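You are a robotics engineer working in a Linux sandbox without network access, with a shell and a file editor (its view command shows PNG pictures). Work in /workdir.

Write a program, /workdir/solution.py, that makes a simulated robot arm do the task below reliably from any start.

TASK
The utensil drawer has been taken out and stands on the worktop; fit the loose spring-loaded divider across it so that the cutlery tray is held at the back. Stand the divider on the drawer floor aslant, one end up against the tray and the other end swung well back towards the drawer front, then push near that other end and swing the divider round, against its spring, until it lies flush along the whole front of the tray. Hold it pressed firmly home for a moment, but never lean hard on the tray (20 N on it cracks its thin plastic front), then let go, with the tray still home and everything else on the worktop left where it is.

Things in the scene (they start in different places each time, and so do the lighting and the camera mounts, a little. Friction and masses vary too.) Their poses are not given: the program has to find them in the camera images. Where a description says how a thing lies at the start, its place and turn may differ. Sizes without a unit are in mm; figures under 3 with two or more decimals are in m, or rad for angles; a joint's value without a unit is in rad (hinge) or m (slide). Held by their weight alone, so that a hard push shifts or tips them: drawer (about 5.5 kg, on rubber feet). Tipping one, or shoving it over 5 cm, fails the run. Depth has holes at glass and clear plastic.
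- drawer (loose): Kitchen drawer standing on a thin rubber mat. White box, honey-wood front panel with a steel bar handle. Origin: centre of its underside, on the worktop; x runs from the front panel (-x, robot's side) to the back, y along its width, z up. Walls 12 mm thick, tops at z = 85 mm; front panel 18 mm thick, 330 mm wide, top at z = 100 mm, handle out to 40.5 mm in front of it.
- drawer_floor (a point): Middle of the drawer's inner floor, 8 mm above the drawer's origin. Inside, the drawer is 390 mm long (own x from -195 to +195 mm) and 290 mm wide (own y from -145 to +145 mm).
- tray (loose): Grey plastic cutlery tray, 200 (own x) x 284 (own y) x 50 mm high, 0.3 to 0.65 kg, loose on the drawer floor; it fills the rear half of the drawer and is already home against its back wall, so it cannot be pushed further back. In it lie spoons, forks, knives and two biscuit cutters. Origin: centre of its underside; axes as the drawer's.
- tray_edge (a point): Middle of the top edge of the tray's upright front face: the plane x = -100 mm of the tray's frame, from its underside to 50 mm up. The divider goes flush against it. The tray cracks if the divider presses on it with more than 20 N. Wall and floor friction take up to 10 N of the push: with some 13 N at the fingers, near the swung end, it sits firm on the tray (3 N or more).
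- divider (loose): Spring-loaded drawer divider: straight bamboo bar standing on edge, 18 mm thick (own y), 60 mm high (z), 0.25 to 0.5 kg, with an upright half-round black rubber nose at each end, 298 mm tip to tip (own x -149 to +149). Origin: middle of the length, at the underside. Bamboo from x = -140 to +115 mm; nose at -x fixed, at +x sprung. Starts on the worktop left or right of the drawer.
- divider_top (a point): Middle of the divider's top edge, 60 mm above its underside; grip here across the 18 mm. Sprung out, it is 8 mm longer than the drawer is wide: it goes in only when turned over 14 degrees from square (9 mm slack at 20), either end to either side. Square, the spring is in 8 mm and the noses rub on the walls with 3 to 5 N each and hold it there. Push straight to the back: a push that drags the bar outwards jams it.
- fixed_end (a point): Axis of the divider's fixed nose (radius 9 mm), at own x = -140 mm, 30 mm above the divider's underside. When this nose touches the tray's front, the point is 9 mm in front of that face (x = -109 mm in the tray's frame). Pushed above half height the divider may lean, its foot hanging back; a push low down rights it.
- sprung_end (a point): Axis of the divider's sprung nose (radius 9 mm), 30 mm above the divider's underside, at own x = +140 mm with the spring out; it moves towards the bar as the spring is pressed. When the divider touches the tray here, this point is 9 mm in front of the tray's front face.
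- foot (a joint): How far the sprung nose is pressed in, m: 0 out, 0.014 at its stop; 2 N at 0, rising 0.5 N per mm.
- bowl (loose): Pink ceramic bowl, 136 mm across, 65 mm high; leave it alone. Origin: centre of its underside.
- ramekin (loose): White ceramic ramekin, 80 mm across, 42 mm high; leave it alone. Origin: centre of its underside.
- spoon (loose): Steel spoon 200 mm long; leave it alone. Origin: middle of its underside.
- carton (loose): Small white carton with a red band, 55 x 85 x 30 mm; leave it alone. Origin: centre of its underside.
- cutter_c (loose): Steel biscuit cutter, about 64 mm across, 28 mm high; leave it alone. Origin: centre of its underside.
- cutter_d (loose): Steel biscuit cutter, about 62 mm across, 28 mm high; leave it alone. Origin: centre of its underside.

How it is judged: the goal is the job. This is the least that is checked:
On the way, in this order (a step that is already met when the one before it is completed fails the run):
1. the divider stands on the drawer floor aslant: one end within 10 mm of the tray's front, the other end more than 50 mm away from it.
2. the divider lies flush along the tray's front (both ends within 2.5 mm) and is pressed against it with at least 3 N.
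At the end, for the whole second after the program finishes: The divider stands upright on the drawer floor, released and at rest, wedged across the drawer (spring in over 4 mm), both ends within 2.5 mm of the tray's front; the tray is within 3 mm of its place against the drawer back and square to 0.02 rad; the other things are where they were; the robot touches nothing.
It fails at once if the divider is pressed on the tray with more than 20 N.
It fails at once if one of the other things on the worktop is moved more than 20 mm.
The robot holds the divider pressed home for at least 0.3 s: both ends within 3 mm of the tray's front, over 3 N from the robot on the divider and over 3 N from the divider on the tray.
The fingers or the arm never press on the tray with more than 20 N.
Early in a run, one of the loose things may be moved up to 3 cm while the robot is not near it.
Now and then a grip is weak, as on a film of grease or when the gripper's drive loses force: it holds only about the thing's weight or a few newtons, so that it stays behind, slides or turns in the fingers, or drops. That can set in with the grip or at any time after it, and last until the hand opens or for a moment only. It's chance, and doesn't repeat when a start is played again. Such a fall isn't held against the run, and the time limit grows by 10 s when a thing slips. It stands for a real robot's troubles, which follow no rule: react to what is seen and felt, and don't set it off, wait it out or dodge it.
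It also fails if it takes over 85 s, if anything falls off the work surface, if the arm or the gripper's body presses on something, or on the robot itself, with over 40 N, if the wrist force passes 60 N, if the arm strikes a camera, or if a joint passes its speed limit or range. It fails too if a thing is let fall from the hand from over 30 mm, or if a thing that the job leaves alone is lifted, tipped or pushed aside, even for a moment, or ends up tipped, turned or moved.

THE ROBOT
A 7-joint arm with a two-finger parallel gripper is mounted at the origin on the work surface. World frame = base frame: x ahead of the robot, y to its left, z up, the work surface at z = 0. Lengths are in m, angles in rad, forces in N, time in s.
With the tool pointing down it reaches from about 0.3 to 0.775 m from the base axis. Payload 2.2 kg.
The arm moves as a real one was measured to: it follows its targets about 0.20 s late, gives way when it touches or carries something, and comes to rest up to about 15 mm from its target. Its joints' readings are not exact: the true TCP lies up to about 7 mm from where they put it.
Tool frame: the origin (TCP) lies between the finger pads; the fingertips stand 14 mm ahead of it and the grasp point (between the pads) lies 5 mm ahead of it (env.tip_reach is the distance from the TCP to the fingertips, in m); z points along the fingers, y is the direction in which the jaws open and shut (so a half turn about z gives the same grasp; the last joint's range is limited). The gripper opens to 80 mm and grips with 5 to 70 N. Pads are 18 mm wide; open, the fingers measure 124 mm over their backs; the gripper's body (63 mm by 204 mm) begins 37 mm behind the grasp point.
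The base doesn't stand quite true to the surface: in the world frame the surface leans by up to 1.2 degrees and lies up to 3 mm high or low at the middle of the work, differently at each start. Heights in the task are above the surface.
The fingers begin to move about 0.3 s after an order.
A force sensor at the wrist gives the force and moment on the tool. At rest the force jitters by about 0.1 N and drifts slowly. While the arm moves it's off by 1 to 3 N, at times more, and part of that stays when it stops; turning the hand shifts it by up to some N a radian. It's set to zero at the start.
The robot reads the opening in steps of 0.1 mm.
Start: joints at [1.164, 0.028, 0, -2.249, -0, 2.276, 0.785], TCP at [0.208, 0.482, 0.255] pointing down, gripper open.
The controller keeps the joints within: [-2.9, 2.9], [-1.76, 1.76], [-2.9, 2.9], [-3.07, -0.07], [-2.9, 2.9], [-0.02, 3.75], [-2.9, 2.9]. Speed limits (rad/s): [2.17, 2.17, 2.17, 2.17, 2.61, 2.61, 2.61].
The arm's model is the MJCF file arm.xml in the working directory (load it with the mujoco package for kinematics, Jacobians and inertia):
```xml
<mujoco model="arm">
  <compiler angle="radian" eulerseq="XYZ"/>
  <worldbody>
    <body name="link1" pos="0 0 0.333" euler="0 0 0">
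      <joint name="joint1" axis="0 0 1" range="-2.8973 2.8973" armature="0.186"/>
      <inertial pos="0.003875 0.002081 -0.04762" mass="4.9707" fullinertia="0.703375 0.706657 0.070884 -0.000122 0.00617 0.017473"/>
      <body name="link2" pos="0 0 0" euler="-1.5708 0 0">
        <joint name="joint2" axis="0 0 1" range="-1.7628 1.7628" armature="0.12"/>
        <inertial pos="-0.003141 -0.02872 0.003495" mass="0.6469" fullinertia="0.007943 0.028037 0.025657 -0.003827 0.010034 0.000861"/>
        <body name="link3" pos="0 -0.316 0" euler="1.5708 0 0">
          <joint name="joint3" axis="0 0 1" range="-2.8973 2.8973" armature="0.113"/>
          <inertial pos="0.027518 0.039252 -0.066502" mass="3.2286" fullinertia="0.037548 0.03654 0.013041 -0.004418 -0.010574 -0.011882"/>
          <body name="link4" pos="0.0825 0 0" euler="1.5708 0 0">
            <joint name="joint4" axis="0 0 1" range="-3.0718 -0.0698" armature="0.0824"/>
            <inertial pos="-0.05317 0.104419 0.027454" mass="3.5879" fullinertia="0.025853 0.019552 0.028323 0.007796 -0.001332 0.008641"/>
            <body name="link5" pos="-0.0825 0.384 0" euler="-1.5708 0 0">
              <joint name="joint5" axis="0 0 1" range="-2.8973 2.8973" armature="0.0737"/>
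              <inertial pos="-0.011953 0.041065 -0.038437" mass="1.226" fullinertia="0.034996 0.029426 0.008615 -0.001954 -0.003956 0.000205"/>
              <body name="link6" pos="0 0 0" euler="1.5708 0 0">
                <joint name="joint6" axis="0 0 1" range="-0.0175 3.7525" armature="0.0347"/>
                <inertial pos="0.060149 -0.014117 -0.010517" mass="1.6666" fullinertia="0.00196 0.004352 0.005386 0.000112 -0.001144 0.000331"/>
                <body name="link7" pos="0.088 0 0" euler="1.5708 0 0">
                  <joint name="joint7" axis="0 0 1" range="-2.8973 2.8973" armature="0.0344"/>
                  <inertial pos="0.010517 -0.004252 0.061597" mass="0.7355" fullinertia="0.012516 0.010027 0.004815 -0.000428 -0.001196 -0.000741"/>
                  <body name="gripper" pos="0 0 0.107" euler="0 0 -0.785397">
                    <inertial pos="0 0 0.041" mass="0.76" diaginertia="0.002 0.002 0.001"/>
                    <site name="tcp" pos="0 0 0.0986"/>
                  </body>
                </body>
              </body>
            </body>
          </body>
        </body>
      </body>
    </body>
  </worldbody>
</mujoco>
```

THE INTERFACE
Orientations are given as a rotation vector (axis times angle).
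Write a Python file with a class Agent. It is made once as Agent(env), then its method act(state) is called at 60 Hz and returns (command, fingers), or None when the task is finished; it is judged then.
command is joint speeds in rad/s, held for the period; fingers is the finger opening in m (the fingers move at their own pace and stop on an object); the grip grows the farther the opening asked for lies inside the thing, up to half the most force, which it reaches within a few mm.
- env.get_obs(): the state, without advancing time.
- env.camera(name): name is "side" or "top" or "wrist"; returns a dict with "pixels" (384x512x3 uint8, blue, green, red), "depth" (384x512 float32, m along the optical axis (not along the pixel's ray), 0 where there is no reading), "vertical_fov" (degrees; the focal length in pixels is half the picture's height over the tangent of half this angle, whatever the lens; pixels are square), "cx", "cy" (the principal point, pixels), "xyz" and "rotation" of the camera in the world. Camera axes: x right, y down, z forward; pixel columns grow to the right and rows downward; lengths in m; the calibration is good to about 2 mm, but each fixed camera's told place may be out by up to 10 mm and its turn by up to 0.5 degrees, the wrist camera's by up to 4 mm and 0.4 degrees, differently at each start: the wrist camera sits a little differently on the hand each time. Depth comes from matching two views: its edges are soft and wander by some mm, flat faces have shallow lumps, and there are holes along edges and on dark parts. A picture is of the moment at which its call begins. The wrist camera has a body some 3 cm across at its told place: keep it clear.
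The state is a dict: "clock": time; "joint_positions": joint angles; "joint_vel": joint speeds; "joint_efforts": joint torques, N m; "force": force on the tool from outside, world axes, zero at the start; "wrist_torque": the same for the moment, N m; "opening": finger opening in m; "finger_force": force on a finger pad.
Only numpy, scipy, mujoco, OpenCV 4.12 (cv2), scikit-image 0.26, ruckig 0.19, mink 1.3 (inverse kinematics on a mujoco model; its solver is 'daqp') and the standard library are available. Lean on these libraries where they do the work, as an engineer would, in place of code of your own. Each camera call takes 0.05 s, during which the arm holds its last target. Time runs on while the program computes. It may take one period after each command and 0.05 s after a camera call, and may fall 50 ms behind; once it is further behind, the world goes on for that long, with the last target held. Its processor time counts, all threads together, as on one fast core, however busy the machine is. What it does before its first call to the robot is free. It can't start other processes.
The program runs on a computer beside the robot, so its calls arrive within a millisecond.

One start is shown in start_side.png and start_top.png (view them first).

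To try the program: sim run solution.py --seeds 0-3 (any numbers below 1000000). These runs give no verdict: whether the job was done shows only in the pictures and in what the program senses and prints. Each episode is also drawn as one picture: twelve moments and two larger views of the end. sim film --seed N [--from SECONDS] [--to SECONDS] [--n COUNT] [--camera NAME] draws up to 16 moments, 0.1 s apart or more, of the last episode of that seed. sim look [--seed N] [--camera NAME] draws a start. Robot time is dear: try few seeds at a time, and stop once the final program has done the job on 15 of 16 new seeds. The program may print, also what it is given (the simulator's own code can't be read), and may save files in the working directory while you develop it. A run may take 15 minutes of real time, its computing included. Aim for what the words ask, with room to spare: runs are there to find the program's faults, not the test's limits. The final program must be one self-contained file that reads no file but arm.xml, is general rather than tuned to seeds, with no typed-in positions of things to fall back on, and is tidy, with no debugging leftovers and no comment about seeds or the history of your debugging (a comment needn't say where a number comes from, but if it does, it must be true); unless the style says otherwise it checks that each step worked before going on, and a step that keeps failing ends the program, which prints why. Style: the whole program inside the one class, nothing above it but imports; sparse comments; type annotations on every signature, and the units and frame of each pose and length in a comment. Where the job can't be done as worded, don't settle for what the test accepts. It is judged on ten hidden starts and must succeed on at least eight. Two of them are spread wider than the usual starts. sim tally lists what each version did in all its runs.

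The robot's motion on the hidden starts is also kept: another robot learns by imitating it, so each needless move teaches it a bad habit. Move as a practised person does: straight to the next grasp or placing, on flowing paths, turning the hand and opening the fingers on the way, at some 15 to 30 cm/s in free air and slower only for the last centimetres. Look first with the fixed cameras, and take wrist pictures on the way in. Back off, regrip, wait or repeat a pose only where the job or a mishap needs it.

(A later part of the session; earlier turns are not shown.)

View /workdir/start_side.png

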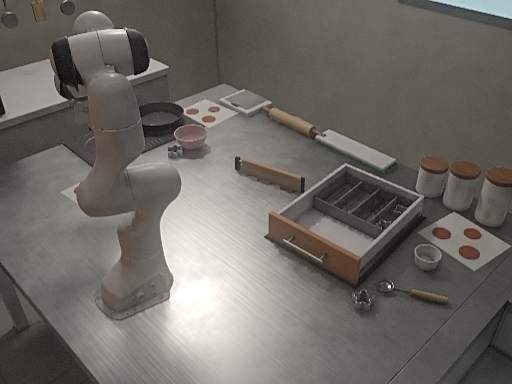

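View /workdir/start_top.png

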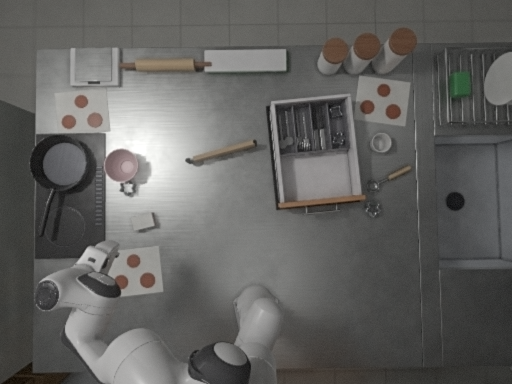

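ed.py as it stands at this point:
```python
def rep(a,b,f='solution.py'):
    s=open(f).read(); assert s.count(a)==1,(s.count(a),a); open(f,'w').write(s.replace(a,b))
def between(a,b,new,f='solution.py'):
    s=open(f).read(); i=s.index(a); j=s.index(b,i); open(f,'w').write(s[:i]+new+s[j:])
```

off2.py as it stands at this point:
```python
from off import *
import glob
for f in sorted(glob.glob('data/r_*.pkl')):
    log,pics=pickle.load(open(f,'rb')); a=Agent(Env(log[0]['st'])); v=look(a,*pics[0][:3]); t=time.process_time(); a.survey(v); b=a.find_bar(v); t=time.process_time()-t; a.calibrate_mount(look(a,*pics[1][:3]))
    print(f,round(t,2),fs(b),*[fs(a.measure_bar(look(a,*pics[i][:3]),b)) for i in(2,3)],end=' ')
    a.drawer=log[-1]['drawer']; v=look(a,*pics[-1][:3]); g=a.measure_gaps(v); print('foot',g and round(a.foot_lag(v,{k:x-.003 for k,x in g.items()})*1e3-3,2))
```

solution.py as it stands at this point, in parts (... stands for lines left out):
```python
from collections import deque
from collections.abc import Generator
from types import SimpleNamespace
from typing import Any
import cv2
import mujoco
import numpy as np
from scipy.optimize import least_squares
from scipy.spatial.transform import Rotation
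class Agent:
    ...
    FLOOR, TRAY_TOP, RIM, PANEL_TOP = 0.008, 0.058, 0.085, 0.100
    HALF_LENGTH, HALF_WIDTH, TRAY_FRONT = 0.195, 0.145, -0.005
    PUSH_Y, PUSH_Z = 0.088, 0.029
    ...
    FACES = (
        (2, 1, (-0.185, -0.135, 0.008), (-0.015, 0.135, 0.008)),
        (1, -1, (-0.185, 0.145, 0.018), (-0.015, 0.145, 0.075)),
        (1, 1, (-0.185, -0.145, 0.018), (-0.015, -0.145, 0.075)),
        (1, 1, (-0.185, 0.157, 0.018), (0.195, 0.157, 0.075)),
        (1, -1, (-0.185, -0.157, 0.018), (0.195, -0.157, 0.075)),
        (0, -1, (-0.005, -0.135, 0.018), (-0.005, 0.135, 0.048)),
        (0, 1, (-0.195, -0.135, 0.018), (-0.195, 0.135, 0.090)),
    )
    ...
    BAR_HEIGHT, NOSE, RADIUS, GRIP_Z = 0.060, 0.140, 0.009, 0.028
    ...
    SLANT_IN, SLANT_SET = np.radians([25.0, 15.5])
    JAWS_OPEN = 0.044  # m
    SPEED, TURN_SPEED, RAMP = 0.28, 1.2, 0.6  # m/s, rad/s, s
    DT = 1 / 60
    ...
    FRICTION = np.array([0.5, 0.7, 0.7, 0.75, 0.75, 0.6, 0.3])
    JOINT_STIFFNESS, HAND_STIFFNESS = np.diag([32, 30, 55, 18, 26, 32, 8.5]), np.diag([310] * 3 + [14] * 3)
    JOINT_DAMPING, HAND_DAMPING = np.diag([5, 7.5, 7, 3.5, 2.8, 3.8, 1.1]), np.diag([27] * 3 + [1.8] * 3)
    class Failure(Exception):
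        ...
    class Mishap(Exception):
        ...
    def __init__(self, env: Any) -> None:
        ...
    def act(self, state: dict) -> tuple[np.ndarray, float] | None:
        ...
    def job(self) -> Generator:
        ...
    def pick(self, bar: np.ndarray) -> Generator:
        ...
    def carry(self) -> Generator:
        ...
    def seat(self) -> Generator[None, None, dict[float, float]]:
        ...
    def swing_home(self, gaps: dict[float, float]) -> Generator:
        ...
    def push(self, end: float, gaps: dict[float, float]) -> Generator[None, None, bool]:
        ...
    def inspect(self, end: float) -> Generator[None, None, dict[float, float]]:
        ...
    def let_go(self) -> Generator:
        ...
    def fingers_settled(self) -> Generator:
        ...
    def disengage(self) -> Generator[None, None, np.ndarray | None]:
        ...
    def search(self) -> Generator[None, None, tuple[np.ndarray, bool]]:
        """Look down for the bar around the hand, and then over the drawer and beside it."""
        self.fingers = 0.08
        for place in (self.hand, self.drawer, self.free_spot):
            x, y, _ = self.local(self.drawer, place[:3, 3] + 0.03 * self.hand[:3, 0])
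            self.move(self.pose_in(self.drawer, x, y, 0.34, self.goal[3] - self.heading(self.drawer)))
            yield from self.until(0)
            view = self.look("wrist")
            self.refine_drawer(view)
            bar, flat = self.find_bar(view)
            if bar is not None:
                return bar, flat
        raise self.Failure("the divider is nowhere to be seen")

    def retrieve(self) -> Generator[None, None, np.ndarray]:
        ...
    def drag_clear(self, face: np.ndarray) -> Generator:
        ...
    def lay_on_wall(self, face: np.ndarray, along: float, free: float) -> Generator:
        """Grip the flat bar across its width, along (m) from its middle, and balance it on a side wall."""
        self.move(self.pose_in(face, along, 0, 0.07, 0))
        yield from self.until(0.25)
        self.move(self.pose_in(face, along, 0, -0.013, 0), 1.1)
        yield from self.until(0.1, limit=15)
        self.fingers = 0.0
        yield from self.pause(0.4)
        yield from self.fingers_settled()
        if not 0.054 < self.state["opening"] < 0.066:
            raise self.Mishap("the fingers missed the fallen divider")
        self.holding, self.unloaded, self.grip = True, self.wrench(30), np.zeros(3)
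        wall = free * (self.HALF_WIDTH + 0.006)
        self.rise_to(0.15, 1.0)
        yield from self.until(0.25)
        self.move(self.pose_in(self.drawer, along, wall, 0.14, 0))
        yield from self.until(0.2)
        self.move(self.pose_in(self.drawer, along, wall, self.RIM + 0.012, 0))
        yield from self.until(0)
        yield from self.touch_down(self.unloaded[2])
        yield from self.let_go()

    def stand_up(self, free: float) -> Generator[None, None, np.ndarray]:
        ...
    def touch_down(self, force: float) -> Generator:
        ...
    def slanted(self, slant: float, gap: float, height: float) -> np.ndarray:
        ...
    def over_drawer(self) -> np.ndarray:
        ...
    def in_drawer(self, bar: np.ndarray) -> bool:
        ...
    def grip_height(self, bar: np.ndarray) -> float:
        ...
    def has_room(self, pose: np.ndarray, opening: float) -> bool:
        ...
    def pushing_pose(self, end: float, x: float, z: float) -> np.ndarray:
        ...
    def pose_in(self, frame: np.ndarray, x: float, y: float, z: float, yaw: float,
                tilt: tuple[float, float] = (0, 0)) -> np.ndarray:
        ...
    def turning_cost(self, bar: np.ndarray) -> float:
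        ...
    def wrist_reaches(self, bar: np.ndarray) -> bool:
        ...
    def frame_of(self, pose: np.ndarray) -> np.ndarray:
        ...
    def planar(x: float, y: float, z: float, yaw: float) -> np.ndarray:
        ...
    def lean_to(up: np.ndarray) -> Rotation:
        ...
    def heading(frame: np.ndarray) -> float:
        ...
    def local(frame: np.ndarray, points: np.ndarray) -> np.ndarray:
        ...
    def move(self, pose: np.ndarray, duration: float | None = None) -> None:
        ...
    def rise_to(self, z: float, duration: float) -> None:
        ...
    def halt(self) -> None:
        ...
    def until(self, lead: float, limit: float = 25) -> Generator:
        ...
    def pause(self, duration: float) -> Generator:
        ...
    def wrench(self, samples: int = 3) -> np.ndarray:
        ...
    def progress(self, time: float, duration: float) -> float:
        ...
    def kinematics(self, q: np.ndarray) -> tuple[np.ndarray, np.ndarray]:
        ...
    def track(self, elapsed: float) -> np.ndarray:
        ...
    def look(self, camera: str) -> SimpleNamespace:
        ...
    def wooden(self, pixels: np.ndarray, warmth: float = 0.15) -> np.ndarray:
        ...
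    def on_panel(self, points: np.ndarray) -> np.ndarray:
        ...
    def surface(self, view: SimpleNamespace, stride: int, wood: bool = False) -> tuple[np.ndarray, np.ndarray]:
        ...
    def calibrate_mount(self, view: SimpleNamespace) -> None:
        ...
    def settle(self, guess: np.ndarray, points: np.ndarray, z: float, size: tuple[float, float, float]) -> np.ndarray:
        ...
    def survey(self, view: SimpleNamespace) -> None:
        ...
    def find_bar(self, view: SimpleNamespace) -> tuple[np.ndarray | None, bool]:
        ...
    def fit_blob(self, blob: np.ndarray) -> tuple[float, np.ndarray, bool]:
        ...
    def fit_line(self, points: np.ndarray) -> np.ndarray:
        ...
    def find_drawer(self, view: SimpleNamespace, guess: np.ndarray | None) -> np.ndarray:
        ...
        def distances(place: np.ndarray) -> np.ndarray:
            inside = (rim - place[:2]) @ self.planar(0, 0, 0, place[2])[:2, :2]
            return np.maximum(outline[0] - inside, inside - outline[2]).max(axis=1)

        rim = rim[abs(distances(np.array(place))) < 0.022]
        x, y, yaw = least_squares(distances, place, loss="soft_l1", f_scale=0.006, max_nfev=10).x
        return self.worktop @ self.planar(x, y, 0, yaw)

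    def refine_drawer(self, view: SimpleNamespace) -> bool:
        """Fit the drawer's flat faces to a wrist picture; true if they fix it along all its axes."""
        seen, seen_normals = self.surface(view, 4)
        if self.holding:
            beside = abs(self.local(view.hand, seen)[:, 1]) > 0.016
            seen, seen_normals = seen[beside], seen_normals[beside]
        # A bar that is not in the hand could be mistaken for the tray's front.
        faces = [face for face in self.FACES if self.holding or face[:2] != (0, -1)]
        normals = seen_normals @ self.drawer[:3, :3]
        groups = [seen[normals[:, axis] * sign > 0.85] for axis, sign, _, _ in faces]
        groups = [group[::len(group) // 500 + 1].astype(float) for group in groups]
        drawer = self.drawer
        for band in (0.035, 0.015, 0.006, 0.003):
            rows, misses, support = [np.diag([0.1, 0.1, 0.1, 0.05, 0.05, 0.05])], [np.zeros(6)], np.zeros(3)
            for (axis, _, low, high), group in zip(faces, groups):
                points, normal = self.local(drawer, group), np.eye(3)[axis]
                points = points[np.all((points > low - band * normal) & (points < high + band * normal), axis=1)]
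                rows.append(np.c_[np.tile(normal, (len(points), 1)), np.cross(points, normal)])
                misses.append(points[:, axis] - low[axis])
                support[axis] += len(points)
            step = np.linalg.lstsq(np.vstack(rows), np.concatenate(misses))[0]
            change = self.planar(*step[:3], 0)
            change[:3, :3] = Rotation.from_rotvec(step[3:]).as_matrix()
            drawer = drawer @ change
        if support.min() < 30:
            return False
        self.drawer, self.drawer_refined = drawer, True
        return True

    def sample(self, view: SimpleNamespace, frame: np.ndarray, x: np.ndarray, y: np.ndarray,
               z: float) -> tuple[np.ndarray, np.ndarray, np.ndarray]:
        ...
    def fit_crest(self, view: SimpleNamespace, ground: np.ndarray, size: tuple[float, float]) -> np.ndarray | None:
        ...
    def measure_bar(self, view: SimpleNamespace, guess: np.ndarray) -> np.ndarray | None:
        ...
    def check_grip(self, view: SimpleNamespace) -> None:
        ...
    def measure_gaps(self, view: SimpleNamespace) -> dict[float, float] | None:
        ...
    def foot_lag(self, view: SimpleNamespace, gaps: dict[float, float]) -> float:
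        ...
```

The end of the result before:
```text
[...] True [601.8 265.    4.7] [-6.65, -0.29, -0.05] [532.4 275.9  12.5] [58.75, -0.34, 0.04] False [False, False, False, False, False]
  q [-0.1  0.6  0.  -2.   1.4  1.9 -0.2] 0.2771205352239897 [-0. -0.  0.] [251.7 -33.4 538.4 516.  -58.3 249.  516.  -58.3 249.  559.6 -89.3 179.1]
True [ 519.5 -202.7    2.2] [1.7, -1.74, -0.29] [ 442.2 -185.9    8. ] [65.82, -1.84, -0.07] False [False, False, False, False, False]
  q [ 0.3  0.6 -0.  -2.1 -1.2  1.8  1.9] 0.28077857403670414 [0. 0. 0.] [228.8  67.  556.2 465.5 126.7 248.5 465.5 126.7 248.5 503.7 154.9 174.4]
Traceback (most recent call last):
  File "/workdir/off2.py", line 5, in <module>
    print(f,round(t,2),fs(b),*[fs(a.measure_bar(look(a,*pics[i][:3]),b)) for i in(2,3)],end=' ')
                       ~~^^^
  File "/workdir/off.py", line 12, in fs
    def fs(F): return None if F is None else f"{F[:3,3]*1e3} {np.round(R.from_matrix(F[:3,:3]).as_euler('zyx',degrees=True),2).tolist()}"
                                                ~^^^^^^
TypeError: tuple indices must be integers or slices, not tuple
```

```bash
cd /workdir; python - <<'E'
from ed import *
between("        for place in (self.hand","        raise self.Failure(\"the divider is nowhere",'''        hand = self.local(self.drawer, self.hand[:3, 3] + 0.04 * self.hand[:3, 0])
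        bar, flat = None, False
        for x, y, _ in (hand * [1, 0.6, 1], (-0.05, 0, 0), self.local(self.drawer, self.free_spot[:3, 3])):
            self.move(self.pose_in(self.drawer, x, y, 0.34, self.goal[3] - self.heading(self.drawer)))
            yield from self.until(0)
            view = self.look("wrist")
            self.refine_drawer(view)
            if bar is None:
                bar, flat = self.find_bar(view)
            if bar is not None and self.drawer_refined:
                return bar, flat
''')
rep('''        self.move(self.pose_in(face, along, 0, 0.07, 0))
        yield from self.until(0.25)
''','''        self.move(self.pose_in(face, along, 0, 0.07, 0))
        yield from self.until(0.4)
        self.refine_drawer(self.look("wrist"), axes=(1,))
        yield from self.until(0.25)
''')
rep("def refine_drawer(self, view: SimpleNamespace)","def refine_drawer(self, view: SimpleNamespace, axes: tuple[int, ...] = (0, 1, 2))")
rep("along all its axes","along these axes of its own"); rep("support.min() < 30","support[list(axes)].min() < 30")
rep("b=a.find_bar(v);","b=a.find_bar(v)[0];",'off2.py')
E
python off2.py | cut -c1-80
(cat solution.py dbg_tail.py inj_tail.py; echo "WHEN={'0.3988':0,'0.3961':1.3,'0.3865':2.0,'0.3790':2.4,'0.3922':3.6}") > inj.py; sim run inj.py --seeds 1,2,4
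```

```text
data/r_0.3604.pkl 0.47 [605.6 314.1   5.2] [-30.28, -0.92, 0.83] None [627.8 313
data/r_0.3790.pkl 0.46 [572.5 165.7  -0.4] [39.24, -0.12, -0.79] [587.6 158.9   
data/r_0.3865.pkl 0.47 [ 591.9 -249.5    2.8] [37.36, -0.28, 0.83] [ 593.9 -257.
data/r_0.3884.pkl 0.4 [562.6 266.5  -7. ] [50.77, -0.38, 1.5] [573.4 274.5   9.2
data/r_0.3922.pkl 0.41 [ 531.2 -227.6   -5.1] [-72.25, 0.88, 0.08] None [ 563.9 
data/r_0.3961.pkl 0.41 [523.1 222.3  -5.5] [-17.23, -0.18, -0.02] [551.  210.2  
data/r_0.3988.pkl 0.4 [ 522.5 -108.7    1.9] [-62.09, 0.36, 1.23] None [ 516.6 -
data/r_0.4074.pkl 0.44 [531.7  83.7  -4.6] [-67.37, 0.95, 0.18] [540.6 101.4   1
data/r_0.4183.pkl 0.45 [ 545.2 -227.1   -0. ] [-4.9, 0.52, -0.05] None [ 579.2 -
data/r_0.4307.pkl 0.45 [ 539.6 -272.1    1.9] [-71.33, 0.62, -0.5] [ 564.1 -264.
seed 1: ran (63.5 s, 0.2 s of it while the program computed)
  peaks (forces smoothed over 0.04 s; joint_speed as a share of its limit): {'wrist_N': 12.93, 'joint_speed': 0.71}
  printed:
    0.00 find [523.1 222.3  -5.5] [-17.23, -0.18, -0.02] False
    1.53 bar [551.3 210.2   1.8] [-16.61, 0.16, 0.55] tipz 0.183
    2.10 bar [550.7 207.9   2. ] [-16.07, 0.02, 0.38] tipz 0.139
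    3.73 inject at 5.3332999999999995
    Mishap: the divider slipped out of the fingers.
    7.75 drawer True [ 499.1 -243.3    2.5] [8.28, -0.0, -0.36] [-11.1 -24.2]
    7.75 find [475.6  20.5  19.3] [-24.31, -0.33, -0.68] True
    10.87 drawer True [ 498.5 -239.1    3. ] [8.2, 0.02, 0.57] [-11.1 -24.2]
    25.57 bar None tipz 0.116
    26.53 bar None tipz 0.19
    Mishap: the divider does not stand where it was expected.
    28.52 drawer True [ 499.6 -239.9    3.9] [8.04, 0.06, -0.04] [-11.1 -24.2]
    28.52 find [445.   52.1  20.1] [8.25, 0.12, -0.21] True
    31.40 drawer True [ 499.3 -237.8    2.9] [8.3, 0.13, 0.52] [-11.1 -24.2]
    46.70 bar [452.5  84.4   3.3] [9.03, 0.08, 0.01] tipz 0.117
    50.47 drawer True [ 497.4 -241.1    4.6] [8.19, -0.35, -0.01] [ -3.6 -31.3]
    50.92 drawer True [ 495.5 -243.1    3.6] [8.24, 0.22, -0.77] [ -1.1 -31.4]
    51.48 drawer True [ 494.6 -243.2    3.3] [8.23, 0.22, -0.89] [ -4.1 -31.2]
    54.20 gaps -1.0 {-1.0: 75.9, 1.0: 0.3}
    62.00 drawer True [ 492.4 -245.6    2.2] [8.05, 0.49, -0.99] [ -4.1 -31.2]
    62.00 gaps -1.0 {-1.0: -0.2, 1.0: -0.4}
    The divider is home.
    data/r_0.3961.pkl
seed 2: ran (29.68 s)
  peaks (forces smoothed over 0.04 s; joint_speed as a share of its limit): {'wrist_N': 26.25, 'joint_speed': 0.67}
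  printed:
    0.00 find [ 591.9 -249.5    2.8] [37.36, -0.28, 0.83] False
    3.28 bar [ 593.8 -257.5    1.8] [37.29, -1.15, -0.03] tipz 0.179
    3.85 bar [ 593.4 -258.4   -0.1] [37.21, -1.07, -0.19] tipz 0.143
    5.48 inject at 7.7833
    Mishap: the divider is slipping out of the fingers.
    10.38 drawer True [531.7 196.3   6.9] [-6.95, -1.47, 0.72] [149.6  16.3]
    10.38 find [481.6 122.9  92.7] [28.44, 0.66, -10.98] True
    11.33 drawer True [528.5 197.9   6.4] [-6.7, -1.26, 0.87] [149.6  16.3]
    Mishap: the fingers missed the divider on the wall.
    22.75 drawer True [529.8 194.    5.1] [-7.04, -1.18, 0.55] [149.6  16.3]
    22.75 find [510.6  58.9  45.4] [-7.14, -1.39, 0.52] False
    23.62 bar [493.7  38.2  47.5] [-6.19, 3.0, -34.89] tipz 0.279
    24.18 bar [492.2  42.9  46.6] [-5.95, 3.13, -35.13] tipz 0.181
    Mishap: the fingers missed the divider.
    28.33 drawer True [529.5 195.4   5.7] [-6.91, -1.15, 0.62] [149.6  16.3]
    28.33 find [482.7  86.9  87.1] [-34.95, 0.71, -34.96] True
    Stopped: the divider lies flat in the drawer where the hand cannot grip it.
    data/r_0.3865.pkl
seed 4: ran (26.97 s, 0.07 s of it while the program computed)
  peaks (forces smoothed over 0.04 s; joint_speed as a share of its limit): {'wrist_N': 21.87, 'joint_speed': 0.69}
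  printed:
    0.00 find [ 531.2 -227.6   -5.1] [-72.25, 0.88, 0.08] False
    3.44 bar None tipz 0.173
    4.01 bar [ 564.  -259.9    4.9] [108.38, -0.07, -1.16] tipz 0.137
    5.83 inject at 9.725000000000001
    8.47 drawer True [596.7 263.4   4.7] [-6.6, -0.35, -0.25] [ 26.3 -32.5]
    8.93 drawer False [596.7 263.4   4.7] [-6.6, -0.35, -0.25] [ 32.1 -32.7]
    9.47 drawer True [598.2 265.4   4.9] [-6.66, -0.19, 0.02] [ 23.8 -32.4]
    Mishap: the divider slipped out of the fingers.
    12.22 drawer True [601.2 265.1   4.8] [-6.79, -0.3, 0.02] [ 23.8 -32.4]
    12.22 find [530.3 279.2  12.7] [57.77, -0.26, -0.05] False
    13.12 bar [522.6 270.5  12.7] [57.42, 0.07, 0.15] tipz 0.259
    13.68 bar [520.7 269.9  13.1] [57.95, -0.15, 0.01] tipz 0.158
    13.68 drawer True [597.4 265.1   5.4] [-6.69, -0.21, -0.05] [ 23.8 -32.4]
    17.61 gaps -1.0 {-1.0: 75.5, 1.0: 1.3}
    25.62 drawer True [596.8 267.8   5.7] [-6.51, -0.1, 0.22] [ 23.8 -32.4]
    25.62 gaps -1.0 {-1.0: 0.7, 1.0: -0.3}
    The divider is home.
    data/r_0.3922.pkl
seed 1 drawn, picture: /workdir/pics/film_31_1.png
seed 2 drawn, picture: /workdir/pics/film_31_2.png
seed 4 drawn, picture: /workdir/pics/film_31_4.png
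3 run
```

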